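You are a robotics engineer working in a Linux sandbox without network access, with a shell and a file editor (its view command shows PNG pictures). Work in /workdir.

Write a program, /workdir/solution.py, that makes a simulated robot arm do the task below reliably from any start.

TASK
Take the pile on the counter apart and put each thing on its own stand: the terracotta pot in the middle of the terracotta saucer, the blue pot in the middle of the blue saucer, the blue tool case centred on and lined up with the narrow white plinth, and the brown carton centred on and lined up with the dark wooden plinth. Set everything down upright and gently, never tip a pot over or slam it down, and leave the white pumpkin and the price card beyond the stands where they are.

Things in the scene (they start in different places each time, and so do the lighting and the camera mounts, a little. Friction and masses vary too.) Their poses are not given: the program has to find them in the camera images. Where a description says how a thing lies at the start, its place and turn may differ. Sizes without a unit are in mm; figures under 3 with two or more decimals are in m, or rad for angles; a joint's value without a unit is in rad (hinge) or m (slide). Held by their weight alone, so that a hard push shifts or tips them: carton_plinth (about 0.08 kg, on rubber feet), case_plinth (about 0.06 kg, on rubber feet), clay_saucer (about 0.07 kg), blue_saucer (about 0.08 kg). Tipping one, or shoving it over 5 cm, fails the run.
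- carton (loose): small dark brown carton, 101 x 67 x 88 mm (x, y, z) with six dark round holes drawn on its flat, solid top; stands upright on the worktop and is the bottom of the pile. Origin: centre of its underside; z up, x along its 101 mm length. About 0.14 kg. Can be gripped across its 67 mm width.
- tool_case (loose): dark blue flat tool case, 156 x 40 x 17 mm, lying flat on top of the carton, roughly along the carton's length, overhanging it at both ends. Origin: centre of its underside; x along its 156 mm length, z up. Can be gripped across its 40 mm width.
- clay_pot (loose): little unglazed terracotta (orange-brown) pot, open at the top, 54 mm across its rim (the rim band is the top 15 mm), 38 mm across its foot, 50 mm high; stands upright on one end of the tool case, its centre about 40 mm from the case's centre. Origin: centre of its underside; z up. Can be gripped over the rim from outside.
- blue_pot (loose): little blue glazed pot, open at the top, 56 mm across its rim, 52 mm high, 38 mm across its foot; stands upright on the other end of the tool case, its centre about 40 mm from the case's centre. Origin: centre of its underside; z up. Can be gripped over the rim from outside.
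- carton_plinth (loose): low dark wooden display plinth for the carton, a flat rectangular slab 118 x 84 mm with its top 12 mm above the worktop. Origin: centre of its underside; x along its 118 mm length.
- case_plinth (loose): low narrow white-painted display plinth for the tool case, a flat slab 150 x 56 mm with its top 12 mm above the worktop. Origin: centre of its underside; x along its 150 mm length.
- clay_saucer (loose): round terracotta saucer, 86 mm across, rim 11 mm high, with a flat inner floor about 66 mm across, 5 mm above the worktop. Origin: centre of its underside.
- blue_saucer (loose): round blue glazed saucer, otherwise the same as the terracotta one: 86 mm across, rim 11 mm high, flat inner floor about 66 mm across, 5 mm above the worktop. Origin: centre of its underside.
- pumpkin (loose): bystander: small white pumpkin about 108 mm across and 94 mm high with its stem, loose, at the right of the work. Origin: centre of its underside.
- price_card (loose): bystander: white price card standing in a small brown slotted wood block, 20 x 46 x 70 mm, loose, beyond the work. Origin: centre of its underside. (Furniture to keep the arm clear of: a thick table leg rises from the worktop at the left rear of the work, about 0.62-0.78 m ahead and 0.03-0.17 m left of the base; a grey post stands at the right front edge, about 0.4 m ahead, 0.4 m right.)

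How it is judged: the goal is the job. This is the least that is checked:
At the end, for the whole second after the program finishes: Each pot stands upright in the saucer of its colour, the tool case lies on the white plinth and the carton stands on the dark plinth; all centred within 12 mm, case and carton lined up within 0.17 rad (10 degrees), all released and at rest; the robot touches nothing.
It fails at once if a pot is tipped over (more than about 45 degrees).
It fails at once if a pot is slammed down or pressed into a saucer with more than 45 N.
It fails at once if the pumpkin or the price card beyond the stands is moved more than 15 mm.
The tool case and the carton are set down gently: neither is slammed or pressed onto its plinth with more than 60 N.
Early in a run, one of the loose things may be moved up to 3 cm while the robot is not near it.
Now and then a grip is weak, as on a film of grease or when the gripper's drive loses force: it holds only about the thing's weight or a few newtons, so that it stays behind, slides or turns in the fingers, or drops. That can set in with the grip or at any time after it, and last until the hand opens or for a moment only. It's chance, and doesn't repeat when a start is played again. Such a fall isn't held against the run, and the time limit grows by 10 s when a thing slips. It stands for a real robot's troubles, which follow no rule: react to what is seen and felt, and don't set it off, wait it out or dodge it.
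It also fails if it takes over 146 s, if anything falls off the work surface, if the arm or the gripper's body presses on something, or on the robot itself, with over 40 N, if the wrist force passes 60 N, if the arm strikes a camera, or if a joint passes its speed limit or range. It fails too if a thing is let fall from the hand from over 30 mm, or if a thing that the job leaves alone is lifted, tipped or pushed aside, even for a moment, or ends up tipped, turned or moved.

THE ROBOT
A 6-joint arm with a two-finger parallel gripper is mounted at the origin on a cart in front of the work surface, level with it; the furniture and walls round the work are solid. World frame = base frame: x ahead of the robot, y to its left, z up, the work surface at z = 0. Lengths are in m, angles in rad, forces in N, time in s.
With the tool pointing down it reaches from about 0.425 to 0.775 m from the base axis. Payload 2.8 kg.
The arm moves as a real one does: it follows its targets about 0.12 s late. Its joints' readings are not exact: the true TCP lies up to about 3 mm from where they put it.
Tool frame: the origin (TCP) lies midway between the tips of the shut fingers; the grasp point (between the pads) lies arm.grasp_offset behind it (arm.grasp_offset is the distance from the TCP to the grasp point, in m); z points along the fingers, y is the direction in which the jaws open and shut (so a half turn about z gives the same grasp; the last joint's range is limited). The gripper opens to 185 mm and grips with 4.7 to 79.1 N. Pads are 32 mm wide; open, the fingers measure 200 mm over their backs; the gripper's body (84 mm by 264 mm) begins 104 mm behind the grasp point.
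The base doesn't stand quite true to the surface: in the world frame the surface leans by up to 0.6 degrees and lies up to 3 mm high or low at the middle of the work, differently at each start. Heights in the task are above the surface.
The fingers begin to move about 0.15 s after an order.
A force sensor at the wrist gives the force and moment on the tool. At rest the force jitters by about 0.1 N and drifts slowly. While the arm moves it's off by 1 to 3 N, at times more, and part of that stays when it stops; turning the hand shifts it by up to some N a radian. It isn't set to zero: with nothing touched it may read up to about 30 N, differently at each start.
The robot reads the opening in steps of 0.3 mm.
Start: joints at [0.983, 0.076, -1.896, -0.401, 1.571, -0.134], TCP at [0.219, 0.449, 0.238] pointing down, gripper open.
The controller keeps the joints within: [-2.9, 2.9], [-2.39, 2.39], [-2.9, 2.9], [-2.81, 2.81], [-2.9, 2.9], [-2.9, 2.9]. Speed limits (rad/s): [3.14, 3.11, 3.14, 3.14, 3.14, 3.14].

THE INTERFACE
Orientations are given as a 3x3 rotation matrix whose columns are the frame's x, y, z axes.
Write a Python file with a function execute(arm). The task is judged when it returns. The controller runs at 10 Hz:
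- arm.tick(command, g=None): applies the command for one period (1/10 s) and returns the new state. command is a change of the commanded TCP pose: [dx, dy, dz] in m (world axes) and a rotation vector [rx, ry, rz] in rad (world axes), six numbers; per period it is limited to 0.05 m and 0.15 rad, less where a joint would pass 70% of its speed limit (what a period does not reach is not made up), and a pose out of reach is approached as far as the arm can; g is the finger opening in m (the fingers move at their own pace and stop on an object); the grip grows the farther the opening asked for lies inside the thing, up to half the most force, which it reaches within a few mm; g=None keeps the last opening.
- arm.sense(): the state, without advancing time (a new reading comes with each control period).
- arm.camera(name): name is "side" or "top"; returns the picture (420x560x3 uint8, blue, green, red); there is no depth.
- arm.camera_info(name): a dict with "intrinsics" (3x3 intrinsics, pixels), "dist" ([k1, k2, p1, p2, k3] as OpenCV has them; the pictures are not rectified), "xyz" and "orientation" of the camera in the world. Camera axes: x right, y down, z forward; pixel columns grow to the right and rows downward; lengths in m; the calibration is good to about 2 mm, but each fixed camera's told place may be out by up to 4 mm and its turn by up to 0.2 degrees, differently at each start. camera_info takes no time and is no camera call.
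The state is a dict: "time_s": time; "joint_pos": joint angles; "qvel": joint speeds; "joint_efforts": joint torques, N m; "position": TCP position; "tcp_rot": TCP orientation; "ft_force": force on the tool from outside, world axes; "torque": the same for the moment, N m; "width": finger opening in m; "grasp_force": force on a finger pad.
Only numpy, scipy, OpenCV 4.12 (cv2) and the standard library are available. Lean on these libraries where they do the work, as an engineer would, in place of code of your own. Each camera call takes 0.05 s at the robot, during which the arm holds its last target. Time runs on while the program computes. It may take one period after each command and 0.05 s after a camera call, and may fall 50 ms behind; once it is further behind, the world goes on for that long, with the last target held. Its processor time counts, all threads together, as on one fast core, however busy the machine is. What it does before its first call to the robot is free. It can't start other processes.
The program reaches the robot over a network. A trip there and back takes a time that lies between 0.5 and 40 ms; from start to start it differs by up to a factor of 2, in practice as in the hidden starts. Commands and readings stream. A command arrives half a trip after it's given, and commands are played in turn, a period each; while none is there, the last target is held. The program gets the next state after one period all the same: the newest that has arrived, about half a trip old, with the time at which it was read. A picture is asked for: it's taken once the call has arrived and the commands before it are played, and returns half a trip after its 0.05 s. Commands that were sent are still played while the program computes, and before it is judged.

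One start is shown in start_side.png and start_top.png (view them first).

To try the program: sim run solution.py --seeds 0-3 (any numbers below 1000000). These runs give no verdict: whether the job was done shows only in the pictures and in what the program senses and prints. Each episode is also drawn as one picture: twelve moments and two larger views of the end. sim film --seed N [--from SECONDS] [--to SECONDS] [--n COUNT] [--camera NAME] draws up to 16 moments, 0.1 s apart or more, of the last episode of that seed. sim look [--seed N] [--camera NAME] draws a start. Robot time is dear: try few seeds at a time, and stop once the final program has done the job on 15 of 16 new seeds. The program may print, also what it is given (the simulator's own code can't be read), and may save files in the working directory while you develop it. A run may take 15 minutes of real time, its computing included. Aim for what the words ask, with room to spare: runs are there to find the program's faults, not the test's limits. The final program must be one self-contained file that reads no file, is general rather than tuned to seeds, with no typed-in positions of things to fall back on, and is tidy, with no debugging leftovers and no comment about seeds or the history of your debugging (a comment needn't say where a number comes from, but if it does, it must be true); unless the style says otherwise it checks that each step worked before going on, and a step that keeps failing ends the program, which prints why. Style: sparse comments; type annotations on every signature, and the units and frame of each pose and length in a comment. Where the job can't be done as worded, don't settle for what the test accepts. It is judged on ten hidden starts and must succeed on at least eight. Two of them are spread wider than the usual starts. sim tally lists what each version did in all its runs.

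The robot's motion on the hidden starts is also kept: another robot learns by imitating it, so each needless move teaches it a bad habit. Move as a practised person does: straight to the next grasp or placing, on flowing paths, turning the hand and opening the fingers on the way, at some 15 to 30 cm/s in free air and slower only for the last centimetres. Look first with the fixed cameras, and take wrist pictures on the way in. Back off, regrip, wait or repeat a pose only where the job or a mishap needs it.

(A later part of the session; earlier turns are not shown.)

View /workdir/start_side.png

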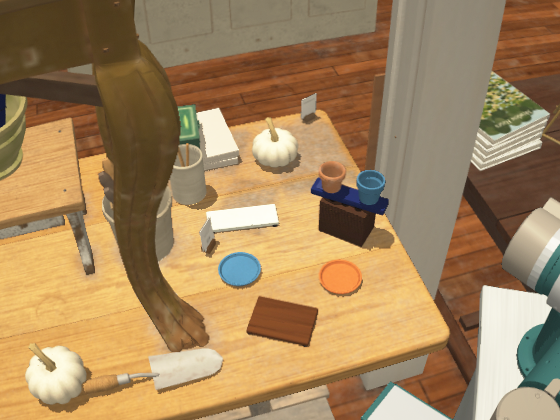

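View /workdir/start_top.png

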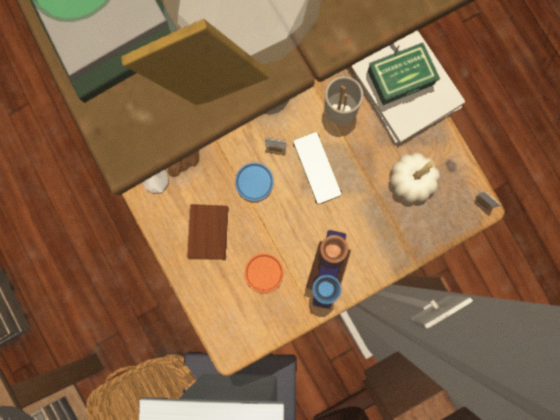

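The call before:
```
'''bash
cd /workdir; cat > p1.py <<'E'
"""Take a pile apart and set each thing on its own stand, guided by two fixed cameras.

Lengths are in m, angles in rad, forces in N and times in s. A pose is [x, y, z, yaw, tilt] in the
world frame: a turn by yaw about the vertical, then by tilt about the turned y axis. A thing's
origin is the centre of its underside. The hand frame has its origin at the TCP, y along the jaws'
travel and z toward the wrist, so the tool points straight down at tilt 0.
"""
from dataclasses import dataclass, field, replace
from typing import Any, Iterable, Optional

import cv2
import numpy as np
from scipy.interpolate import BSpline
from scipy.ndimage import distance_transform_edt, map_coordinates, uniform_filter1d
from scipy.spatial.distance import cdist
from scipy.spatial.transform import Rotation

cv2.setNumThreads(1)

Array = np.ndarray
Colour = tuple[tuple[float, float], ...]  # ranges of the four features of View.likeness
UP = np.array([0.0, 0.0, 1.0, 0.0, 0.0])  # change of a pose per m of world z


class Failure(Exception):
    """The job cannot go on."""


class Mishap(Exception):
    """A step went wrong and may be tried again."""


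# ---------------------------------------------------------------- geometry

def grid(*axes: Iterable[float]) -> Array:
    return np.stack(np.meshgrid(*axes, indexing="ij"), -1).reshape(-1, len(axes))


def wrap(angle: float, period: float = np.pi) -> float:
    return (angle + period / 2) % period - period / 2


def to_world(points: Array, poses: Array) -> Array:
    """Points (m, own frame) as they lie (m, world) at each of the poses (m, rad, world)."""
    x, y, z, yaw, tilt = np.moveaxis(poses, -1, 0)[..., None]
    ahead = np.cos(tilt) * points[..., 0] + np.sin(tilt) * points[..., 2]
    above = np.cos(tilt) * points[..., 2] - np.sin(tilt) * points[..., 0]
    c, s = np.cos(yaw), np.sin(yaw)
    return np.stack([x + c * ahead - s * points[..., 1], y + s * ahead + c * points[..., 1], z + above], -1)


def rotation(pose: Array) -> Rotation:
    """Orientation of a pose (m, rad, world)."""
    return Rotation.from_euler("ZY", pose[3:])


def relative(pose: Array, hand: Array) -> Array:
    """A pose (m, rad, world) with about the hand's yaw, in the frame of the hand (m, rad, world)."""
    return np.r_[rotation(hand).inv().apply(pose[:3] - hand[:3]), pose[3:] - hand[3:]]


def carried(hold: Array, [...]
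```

View /workdir/o.png

```text
0 scene 0.34 track 0.098 [126, 117, 199, 180, 105, 98, 84, 90]
   terracotta pot  c0.24 yaw 0.20>0.20 tilt -0.00 w54 | furn 23 25 loose 38 13 zmax 0.27 0.17 | t 0.081 0.008
   blue pot        c0.74 yaw 0.40>-0.80 tilt -0.30 w56 | furn 26 25 loose 26 13 zmax 0.19 0.18 | t 0.043 0.010
   tool case       c4.41 yaw 1.24>1.37 tilt -0.45 w156 | furn 25 29 loose 23 9 zmax 0.16 0.16 | t 0.167 0.016
   carton          c5.11 yaw -0.30>0.24 tilt -0.15 w67 | furn 8 -3 loose 25 20 zmax 0.14 0.21 | t 0.148 0.037
1 scene 0.32 track 0.113 [125, 78, 184, 175, 100, 102, 89, 94]
   blue pot        c0.13 yaw 0.60>0.60 tilt -0.00 w56 | furn 103 68 loose 127 13 zmax 0.27 0.18 | t 0.050 0.009
   terracotta pot  c0.44 yaw 0.20>0.20 tilt 0.15 w54 | furn 20 21 loose 27 13 zmax 0.19 0.16 | t 0.031 0.024
   tool case       c0.57 yaw 0.01>0.12 tilt 0.30 w40 | furn 21 21 loose 36 20 zmax 0.16 0.14 | t 0.028 0.015
   carton          c0.51 yaw -0.02>0.05 tilt 0.30 w67 | furn 23 22 loose 34 20 zmax 0.14 0.16 | t 0.027 0.020
2 scene 0.32 track 0.104 [99, 129, 162, 176, 97, 105, 100, 78]
   blue pot        c0.19 yaw 0.60>0.80 tilt -0.00 w56 | furn 86 69 loose 125 13 zmax 0.27 0.21 | t 0.057 0.009
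   terracotta pot  c0.37 yaw 0.60>0.60 tilt 0.15 w54 | furn 69 22 loose 29 14 zmax 0.19 0.18 | t 0.029 0.022
   tool case       c0.74 yaw -0.06>-0.11 tilt 0.45 w40 | furn 22 25 loose 26 20 zmax 0.16 0.15 | t 0.042 0.015
   carton          c0.48 yaw -0.10>-0.17 tilt -0.30 w67 | furn 25 28 loose 24 20 zmax 0.12 0.11 | t 0.032 0.018
3 scene 0.30 track 0.096 [120, 123, 182, 194, 97, 99, 97, 86]
   terracotta pot  c0.31 yaw 0.20>0.20 tilt -0.15 w54 | furn 27 27 loose 33 13 zmax 0.27 0.18 | t 0.053 0.008
   blue pot        c0.28 yaw 0.40>0.40 tilt 0.15 w56 | furn 24 24 loose 25 13 zmax 0.19 0.18 | t 0.027 0.010
   tool case       c0.25 yaw 0.13>0.11 tilt 0.15 w40 | furn 30 29 loose 25 20 zmax 0.13 0.14 | t 0.020 0.013
   carton          c0.26 yaw 0.11>-0.10 tilt 0.15 w67 | furn 28 28 loose 24 20 zmax 0.11 0.16 | t 0.019 0.021
4 scene 0.30 track 0.108 [129, 118, 144, 190, 92, 94, 99, 72]
   terracotta pot  c0.31 yaw 0.20>0.20 tilt 0.15 w54 | furn 95 58 loose 33 13 zmax 0.27 0.18 | t 0.049 0.009
   blue pot        c0.23 yaw 0.20>0.20 tilt -0.15 w56 | furn 58 31 loose 34 14 zmax 0.19 0.17 | t 0.027 0.023
   tool case       c0.24 yaw 0.11>0.09 tilt -0.15 w40 | furn 37 24 loose 26 20 zmax 0.13 0.12 | t 0.024 0.014
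   carton          c0.04 yaw 0.13>-0.09 tilt -0.00 w67 | furn 24 67 loose 26 20 zmax 0.12 0.11 | t 0.011 0.021
5 scene 0.31 track 0.106 [126, 114, 195, 180, 106, 88, 98, 85]
   terracotta pot  c0.08 yaw 0.20>0.20 tilt -0.00 w54 | furn 34 23 loose 49 13 zmax 0.27 0.17 | t 0.082 0.009
   blue pot        c1.28 yaw 0.60>1.20 tilt 0.60 w56 | furn 23 22 loose 28 13 zmax 0.20 0.18 | t 0.070 0.036
   tool case       c0.11 yaw 0.01>-0.06 tilt -0.00 w40 | furn 22 34 loose 26 20 zmax 0.15 0.14 | t 0.010 0.013
   carton          c0.84 yaw -0.04>-0.17 tilt 0.45 w67 | furn 34 20 loose 24 20 zmax 0.14 0.11 | t 0.036 0.015
6 scene 0.33 track 0.104 [119, 129, 136, 185, 99, 89, 96, 77]
   terracotta pot  c0.08 yaw 0.20>0.20 tilt -0.00 w54 | furn 36 34 loose 53 13 zmax 0.27 0.22 | t 0.039 0.008
   blue pot        c0.28 yaw 0.40>0.40 tilt 0.15 w56 | furn 25 25 loose 23 13 zmax 0.19 0.18 | t 0.027 0.036
   tool case       c2.17 yaw 0.27>0.31 tilt -0.60 w40 | furn 25 25 loose 30 0 zmax 0.16 0.15 | t 0.136 0.010
   carton          c0.12 yaw 0.26>0.00 tilt -0.00 w67 | furn 21 21 loose 23 20 zmax 0.16 0.14 | t 0.010 0.025
7 scene 0.31 track 0.112 [119, 119, 184, 146, 105, 104, 102, 89]
   terracotta pot  c0.08 yaw 0.20>0.20 tilt -0.00 w54 | furn 105 42 loose 36 13 zmax 0.27 0.18 | t 0.040 0.009
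   blue pot        c0.23 yaw 0.20>0.20 tilt 0.15 w56 | furn 42 30 loose 23 13 zmax 0.19 0.18 | t 0.027 0.020
   tool case       c0.37 yaw -0.35>-0.03 tilt -0.15 w40 | furn 30 7 loose 25 0 zmax 0.13 0.15 | t 0.020 0.015
   carton          c0.15 yaw -0.34>0.30 tilt -0.00 w67 | furn 17 26 loose 25 20 zmax 0.12 0.11 | t 0.010 0.031
8 scene 0.32 track 0.113 [120, 121, 183, 191, 97, 96, 96, 83]
   blue pot        c0.14 yaw 0.20>-0.20 tilt -0.00 w56 | furn 30 30 loose 92 13 zmax 0.27 0.18 | t 0.086 0.008
   terracotta pot  c0.60 yaw 0.60>0.60 tilt 0.30 w54 | furn 25 25 loose 29 13 zmax 0.19 0.16 | t 0.041 0.038
   tool case       c0.29 yaw 0.09>-0.04 tilt -0.15 w40 | furn 28 24 loose 25 20 zmax 0.15 0.14 | t 0.022 0.017
   carton          c0.25 yaw 0.10>0.02 tilt -0.15 w67 | furn 24 27 loose 20 20 zmax 0.12 0.16 | t 0.022 0.020
9 scene 0.29 track 0.082 [102, 116, 182, 185, 89, 103, 99, 79]
   terracotta pot  c0.28 yaw -0.20>-0.80 tilt -0.00 w54 | furn 47 27 loose 42 13 zmax 0.27 0.22 | t 0.079 0.008
   blue pot        c0.61 yaw -0.80>-0.80 tilt -0.30 w56 | furn 38 24 loose 27 13 zmax 0.19 0.18 | t 0.043 0.020
   tool case       c0.12 yaw 0.12>-0.16 tilt -0.00 w40 | furn 24 39 loose 29 20 zmax 0.15 0.13 | t 0.013 0.013
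   carton          c0.30 yaw 0.06>0.35 tilt 0.15 w67 | furn 39 29 loose 23 19 zmax 0.14 0.14 | t 0.020 0.014
10 scene 0.30 track 0.100 [119, 126, 199, 144, 86, 96, 97, 80]
   blue pot        c0.31 yaw 0.20>0.20 tilt 0.15 w56 | furn 58 55 loose 32 13 zmax 0.27 0.18 | t 0.067 0.008
   terracotta pot  c0.45 yaw 0.60>0.40 tilt 0.15 w54 | furn 21 21 loose 34 13 zmax 0.19 0.18 | t 0.029 0.025
   tool case       c0.28 yaw 0.21>0.00 tilt 0.15 w40 | furn 23 23 loose 30 20 zmax 0.15 0.14 | t 0.020 0.012
   carton          c0.32 yaw 0.22>0.30 tilt 0.15 w67 | furn 24 24 loose 30 19 zmax 0.14 0.10 | t 0.019 0.015
11 scene 0.33 track 0.124 [128, 131, 192, 129, 90, 104, 99, 60]
   terracotta pot  c0.08 yaw 0.20>0.20 tilt -0.00 w54 | furn 45 45 loose 39 13 zmax 0.27 0.21 | t 0.051 0.009
   blue pot        c0.23 yaw 0.20>0.20 tilt 0.15 w56 | furn 70 65 loose 30 13 zmax 0.19 0.18 | t 0.028 0.020
   tool case       c0.09 yaw -0.23>0.11 tilt -0.00 w40 | furn 33 33 loose 29 20 zmax 0.15 0.14 | t 0.011 0.013
   carton          c0.27 yaw -0.19>-0.12 tilt -0.15 w67 | furn 24 21 loose 27 20 zmax 0.14 0.12 | t 0.019 0.015
12 scene 0.33 track 0.110 [109, 120, 174, 176, 89, 109, 102, 90]
   terracotta pot  c0.08 yaw 0.20>0.20 tilt -0.00 w54 | furn 103 93 loose 60 13 zmax 0.27 0.17 | t 0.033 0.010
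   blue pot        c0.01 yaw 0.20>0.20 tilt -0.00 w56 | furn 47 50 loose 29 13 zmax 0.19 0.18 | t 0.017 0.026
   tool case       c3.05 yaw 0.26>0.12 tilt -0.15 w40 | furn 56 4 loose 56 20 zmax 0.15 0.14 | t 0.121 0.012
   carton          c2.65 yaw 0.20>-0.13 tilt -0.45 w67 | furn 4 0 loose 35 0 zmax 0.14 0.23 | t 0.140 0.034
13 scene 0.29 track 0.097 [98, 131, 197, 184, 111, 93, 98, 74]
   blue pot        c0.08 yaw 0.20>0.20 tilt -0.00 w56 | furn 28 31 loose 92 13 zmax 0.27 0.24 | t 0.075 0.007
   terracotta pot  c0.67 yaw -0.20>-0.80 tilt -0.30 w54 | furn 31 23 loose 28 13 zmax 0.19 0.18 | t 0.037 0.017
   tool case       c0.13 yaw -0.13>0.29 tilt -0.00 w40 | furn 23 52 loose 37 20 zmax 0.15 0.14 | t 0.010 0.024
   carton          c3.45 yaw -1.77>-1.77 tilt -0.00 w101 | furn 9 9 loose 34 19 zmax 0.14 0.10 | t 0.122 0.014
14 scene 0.35 track 0.120 [120, 127, 203, 178, 101, 91, 95, 83]
   blue pot        c0.53 yaw 0.20>0.20 tilt 0.30 w56 | furn 26 28 loose 30 13 zmax 0.27 0.18 | t 0.128 0.009
   terracotta pot  c0.92 yaw 0.80>0.60 tilt 0.45 w54 | furn 22 22 loose 24 13 zmax 0.19 0.18 | t 0.071 0.019
   tool case       c2.43 yaw 1.58>1.41 tilt 0.30 w156 | furn 17 17 loose 24 20 zmax 0.17 0.12 | t 0.141 0.019
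   carton          c2.50 yaw 0.10>0.23 tilt -0.30 w67 | furn 7 7 loose 39 20 zmax 0.14 0.16 | t 0.154 0.035
15 scene 0.34 track 0.101 [124, 105, 184, 179, 96, 104, 83, 84]
   blue pot        c0.08 yaw 0.20>0.20 tilt -0.00 w56 | furn 96 74 loose 100 13 zmax 0.27 0.18 | t 0.087 0.008
   terracotta pot  c0.76 yaw 1.00>0.20 tilt -0.30 w54 | furn 28 25 loose 30 13 zmax 0.19 0.18 | t 0.047 0.021
   tool case       c0.07 yaw 0.00>0.31 tilt -0.00 w40 | furn 25 24 loose 22 20 zmax 0.15 0.14 | t 0.011 0.019
   carton          c0.92 yaw -0.02>0.00 tilt 0.30 w67 | furn 24 16 loose 28 20 zmax 0.14 0.15 | t 0.048 0.017
16 scene 0.32 track 0.110 [120, 121, 145, 174, 98, 115, 102, 99]
   terracotta pot  c0.08 yaw 0.20>0.20 tilt -0.00 w54 | furn 109 57 loose 53 13 zmax 0.27 0.17 | t 0.025 0.008
   blue pot        c0.11 yaw 0.20>0.60 tilt -0.00 w56 | furn 53 24 loose 21 13 zmax 0.19 0.18 | t 0.013 0.017
   tool case       c0.07 yaw 0.07>0.22 tilt -0.00 w40 | furn 24 66 loose 40 20 zmax 0.15 0.12 | t 0.010 0.011
   carton          c0.51 yaw 0.07>0.31 tilt 0.30 w67 | furn 65 29 loose 24 20 zmax 0.12 0.15 | t 0.026 0.019
17 scene 0.31 track 0.114 [100, 122, 184, 181, 98, 106, 103, 94]
   terracotta pot  c0.08 yaw 0.20>0.20 tilt -0.00 w54 | furn 73 46 loose 43 13 zmax 0.27 0.18 | t 0.028 0.009
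   blue pot        c0.01 yaw 0.20>0.20 tilt -0.00 w56 | furn 46 56 loose 28 13 zmax 0.19 0.18 | t 0.013 0.015
   tool case       c1.52 yaw -0.22>0.16 tilt 0.45 w40 | furn 15 16 loose 37 20 zmax 0.16 0.14 | t 0.084 0.020
   carton          c0.11 yaw -0.25>0.17 tilt -0.00 w67 | furn 31 28 loose 32 20 zmax 0.14 0.11 | t 0.010 0.019
18 scene 0.30 track 0.099 [128, 114, 186, 117, 102, 86, 97, 84]
   terracotta pot  c0.08 yaw 0.20>0.20 tilt -0.00 w54 | furn 54 57 loose 41 13 zmax 0.27 0.18 | t 0.080 0.009
   blue pot        c1.27 yaw 0.00>-1.60 tilt -0.45 w56 | furn 44 22 loose 22 13 zmax 0.19 0.18 | t 0.066 0.022
   tool case       c1.50 yaw -0.30>0.24 tilt -0.15 w40 | furn 13 17 loose 28 20 zmax 0.15 0.14 | t 0.094 0.011
   carton          c0.96 yaw -0.29>0.15 tilt 0.15 w67 | furn 16 18 loose 25 20 zmax 0.12 0.11 | t 0.047 0.030
19 scene 0.28 track 0.094 [119, 125, 189, 192, 98, 92, 96, 86]
   terracotta pot  c0.32 yaw 0.40>0.40 tilt 0.15 w54 | furn 24 23 loose 32 13 zmax 0.27 0.22 | t 0.048 0.008
   blue pot        c0.33 yaw 0.60>0.60 tilt 0.15 w56 | furn 22 25 loose 27 14 zmax 0.19 0.18 | t 0.024 0.018
   tool case       c0.31 yaw -0.10>0.06 tilt -0.15 w40 | furn 35 35 loose 26 20 zmax 0.15 0.12 | t 0.021 0.013
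   carton          c0.27 yaw -0.07>0.12 tilt -0.15 w67 | furn 32 32 loose 25 20 zmax 0.12 0.12 | t 0.019 0.017
20 scene 0.29 track 0.090 [108, 118, 189, 160, 100, 100, 102, 80]
   terracotta pot  c0.10 yaw 0.40>0.40 tilt -0.00 w54 | furn 80 80 loose 55 13 zmax 0.27 0.17 | t 0.039 0.008
   blue pot        c0.18 yaw 0.20>0.20 tilt -0.00 w56 | furn 82 20 loose 29 13 zmax 0.19 0.18 | t 0.013 0.021
   tool case       c0.36 yaw 0.51>-0.04 tilt 0.15 w40 | furn 20 28 loose 69 20 zmax 0.15 0.14 | t 0.019 0.012
   carton          c0.33 yaw 0.48>0.39 tilt -0.15 w67 | furn 28 20 loose 38 0 zmax 0.14 0.18 | t 0.022 0.022
21 scene 0.32 track 0.114 [121, 100, 199, 183, 103, 81, 94, 74]
   terracotta pot  c0.15 yaw 0.20>0.20 tilt -0.00 w54 | furn 21 20 loose 40 13 zmax 0.27 0.22 | t 0.076 0.008
   blue pot        c1.79 yaw 0.40>1.20 tilt 0.60 w56 | furn 39 15 loose 25 13 zmax 0.20 0.18 | t 0.068 0.022
   tool case       c0.50 yaw -0.26>0.20 tilt 0.15 w40 | furn 14 21 loose 26 20 zmax 0.15 0.14 | t 0.029 0.022
   carton          c0.51 yaw -0.23>-0.13 tilt -0.30 w67 | furn 34 34 loose 25 19 zmax 0.14 0.10 | t 0.028 0.015
22 scene 0.31 track 0.094 [113, 121, 184, 160, 90, 108, 86, 92]
   blue pot        c0.09 yaw 0.20>0.20 tilt -0.00 w56 | furn 82 24 loose 92 13 zmax 0.27 0.21 | t 0.078 0.008
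   terracotta pot  c2.42 yaw 0.60>1.40 tilt 0.60 w54 | furn 24 11 loose 28 14 zmax 0.22 0.18 | t 0.064 0.020
   tool case       c0.40 yaw 0.21>-0.17 tilt 0.15 w40 | furn 11 23 loose 27 20 zmax 0.15 0.14 | t 0.020 0.019
   carton          c0.06 yaw 0.23>0.30 tilt -0.00 w67 | furn 23 80 loose 35 20 zmax 0.14 0.11 | t 0.010 0.016
23 scene 0.31 track 0.087 [120, 127, 178, 188, 94, 96, 97, 74]
   blue pot        c0.08 yaw 0.20>0.20 tilt -0.00 w56 | furn 52 47 loose 100 13 zmax 0.27 0.18 | t 0.028 0.008
   terracotta pot  c0.10 yaw 0.40>0.40 tilt -0.00 w54 | furn 22 22 loose 24 13 zmax 0.19 0.17 | t 0.014 0.015
   tool case       c4.32 yaw -0.35>0.01 tilt 0.30 w40 | furn 0 0 loose 29 20 zmax 0.15 0.14 | t 0.148 0.016
   carton          c1.61 yaw 1.31>1.50 tilt -0.00 w101 | furn 20 36 loose 23 20 zmax 0.15 0.10 | t 0.098 0.047
```

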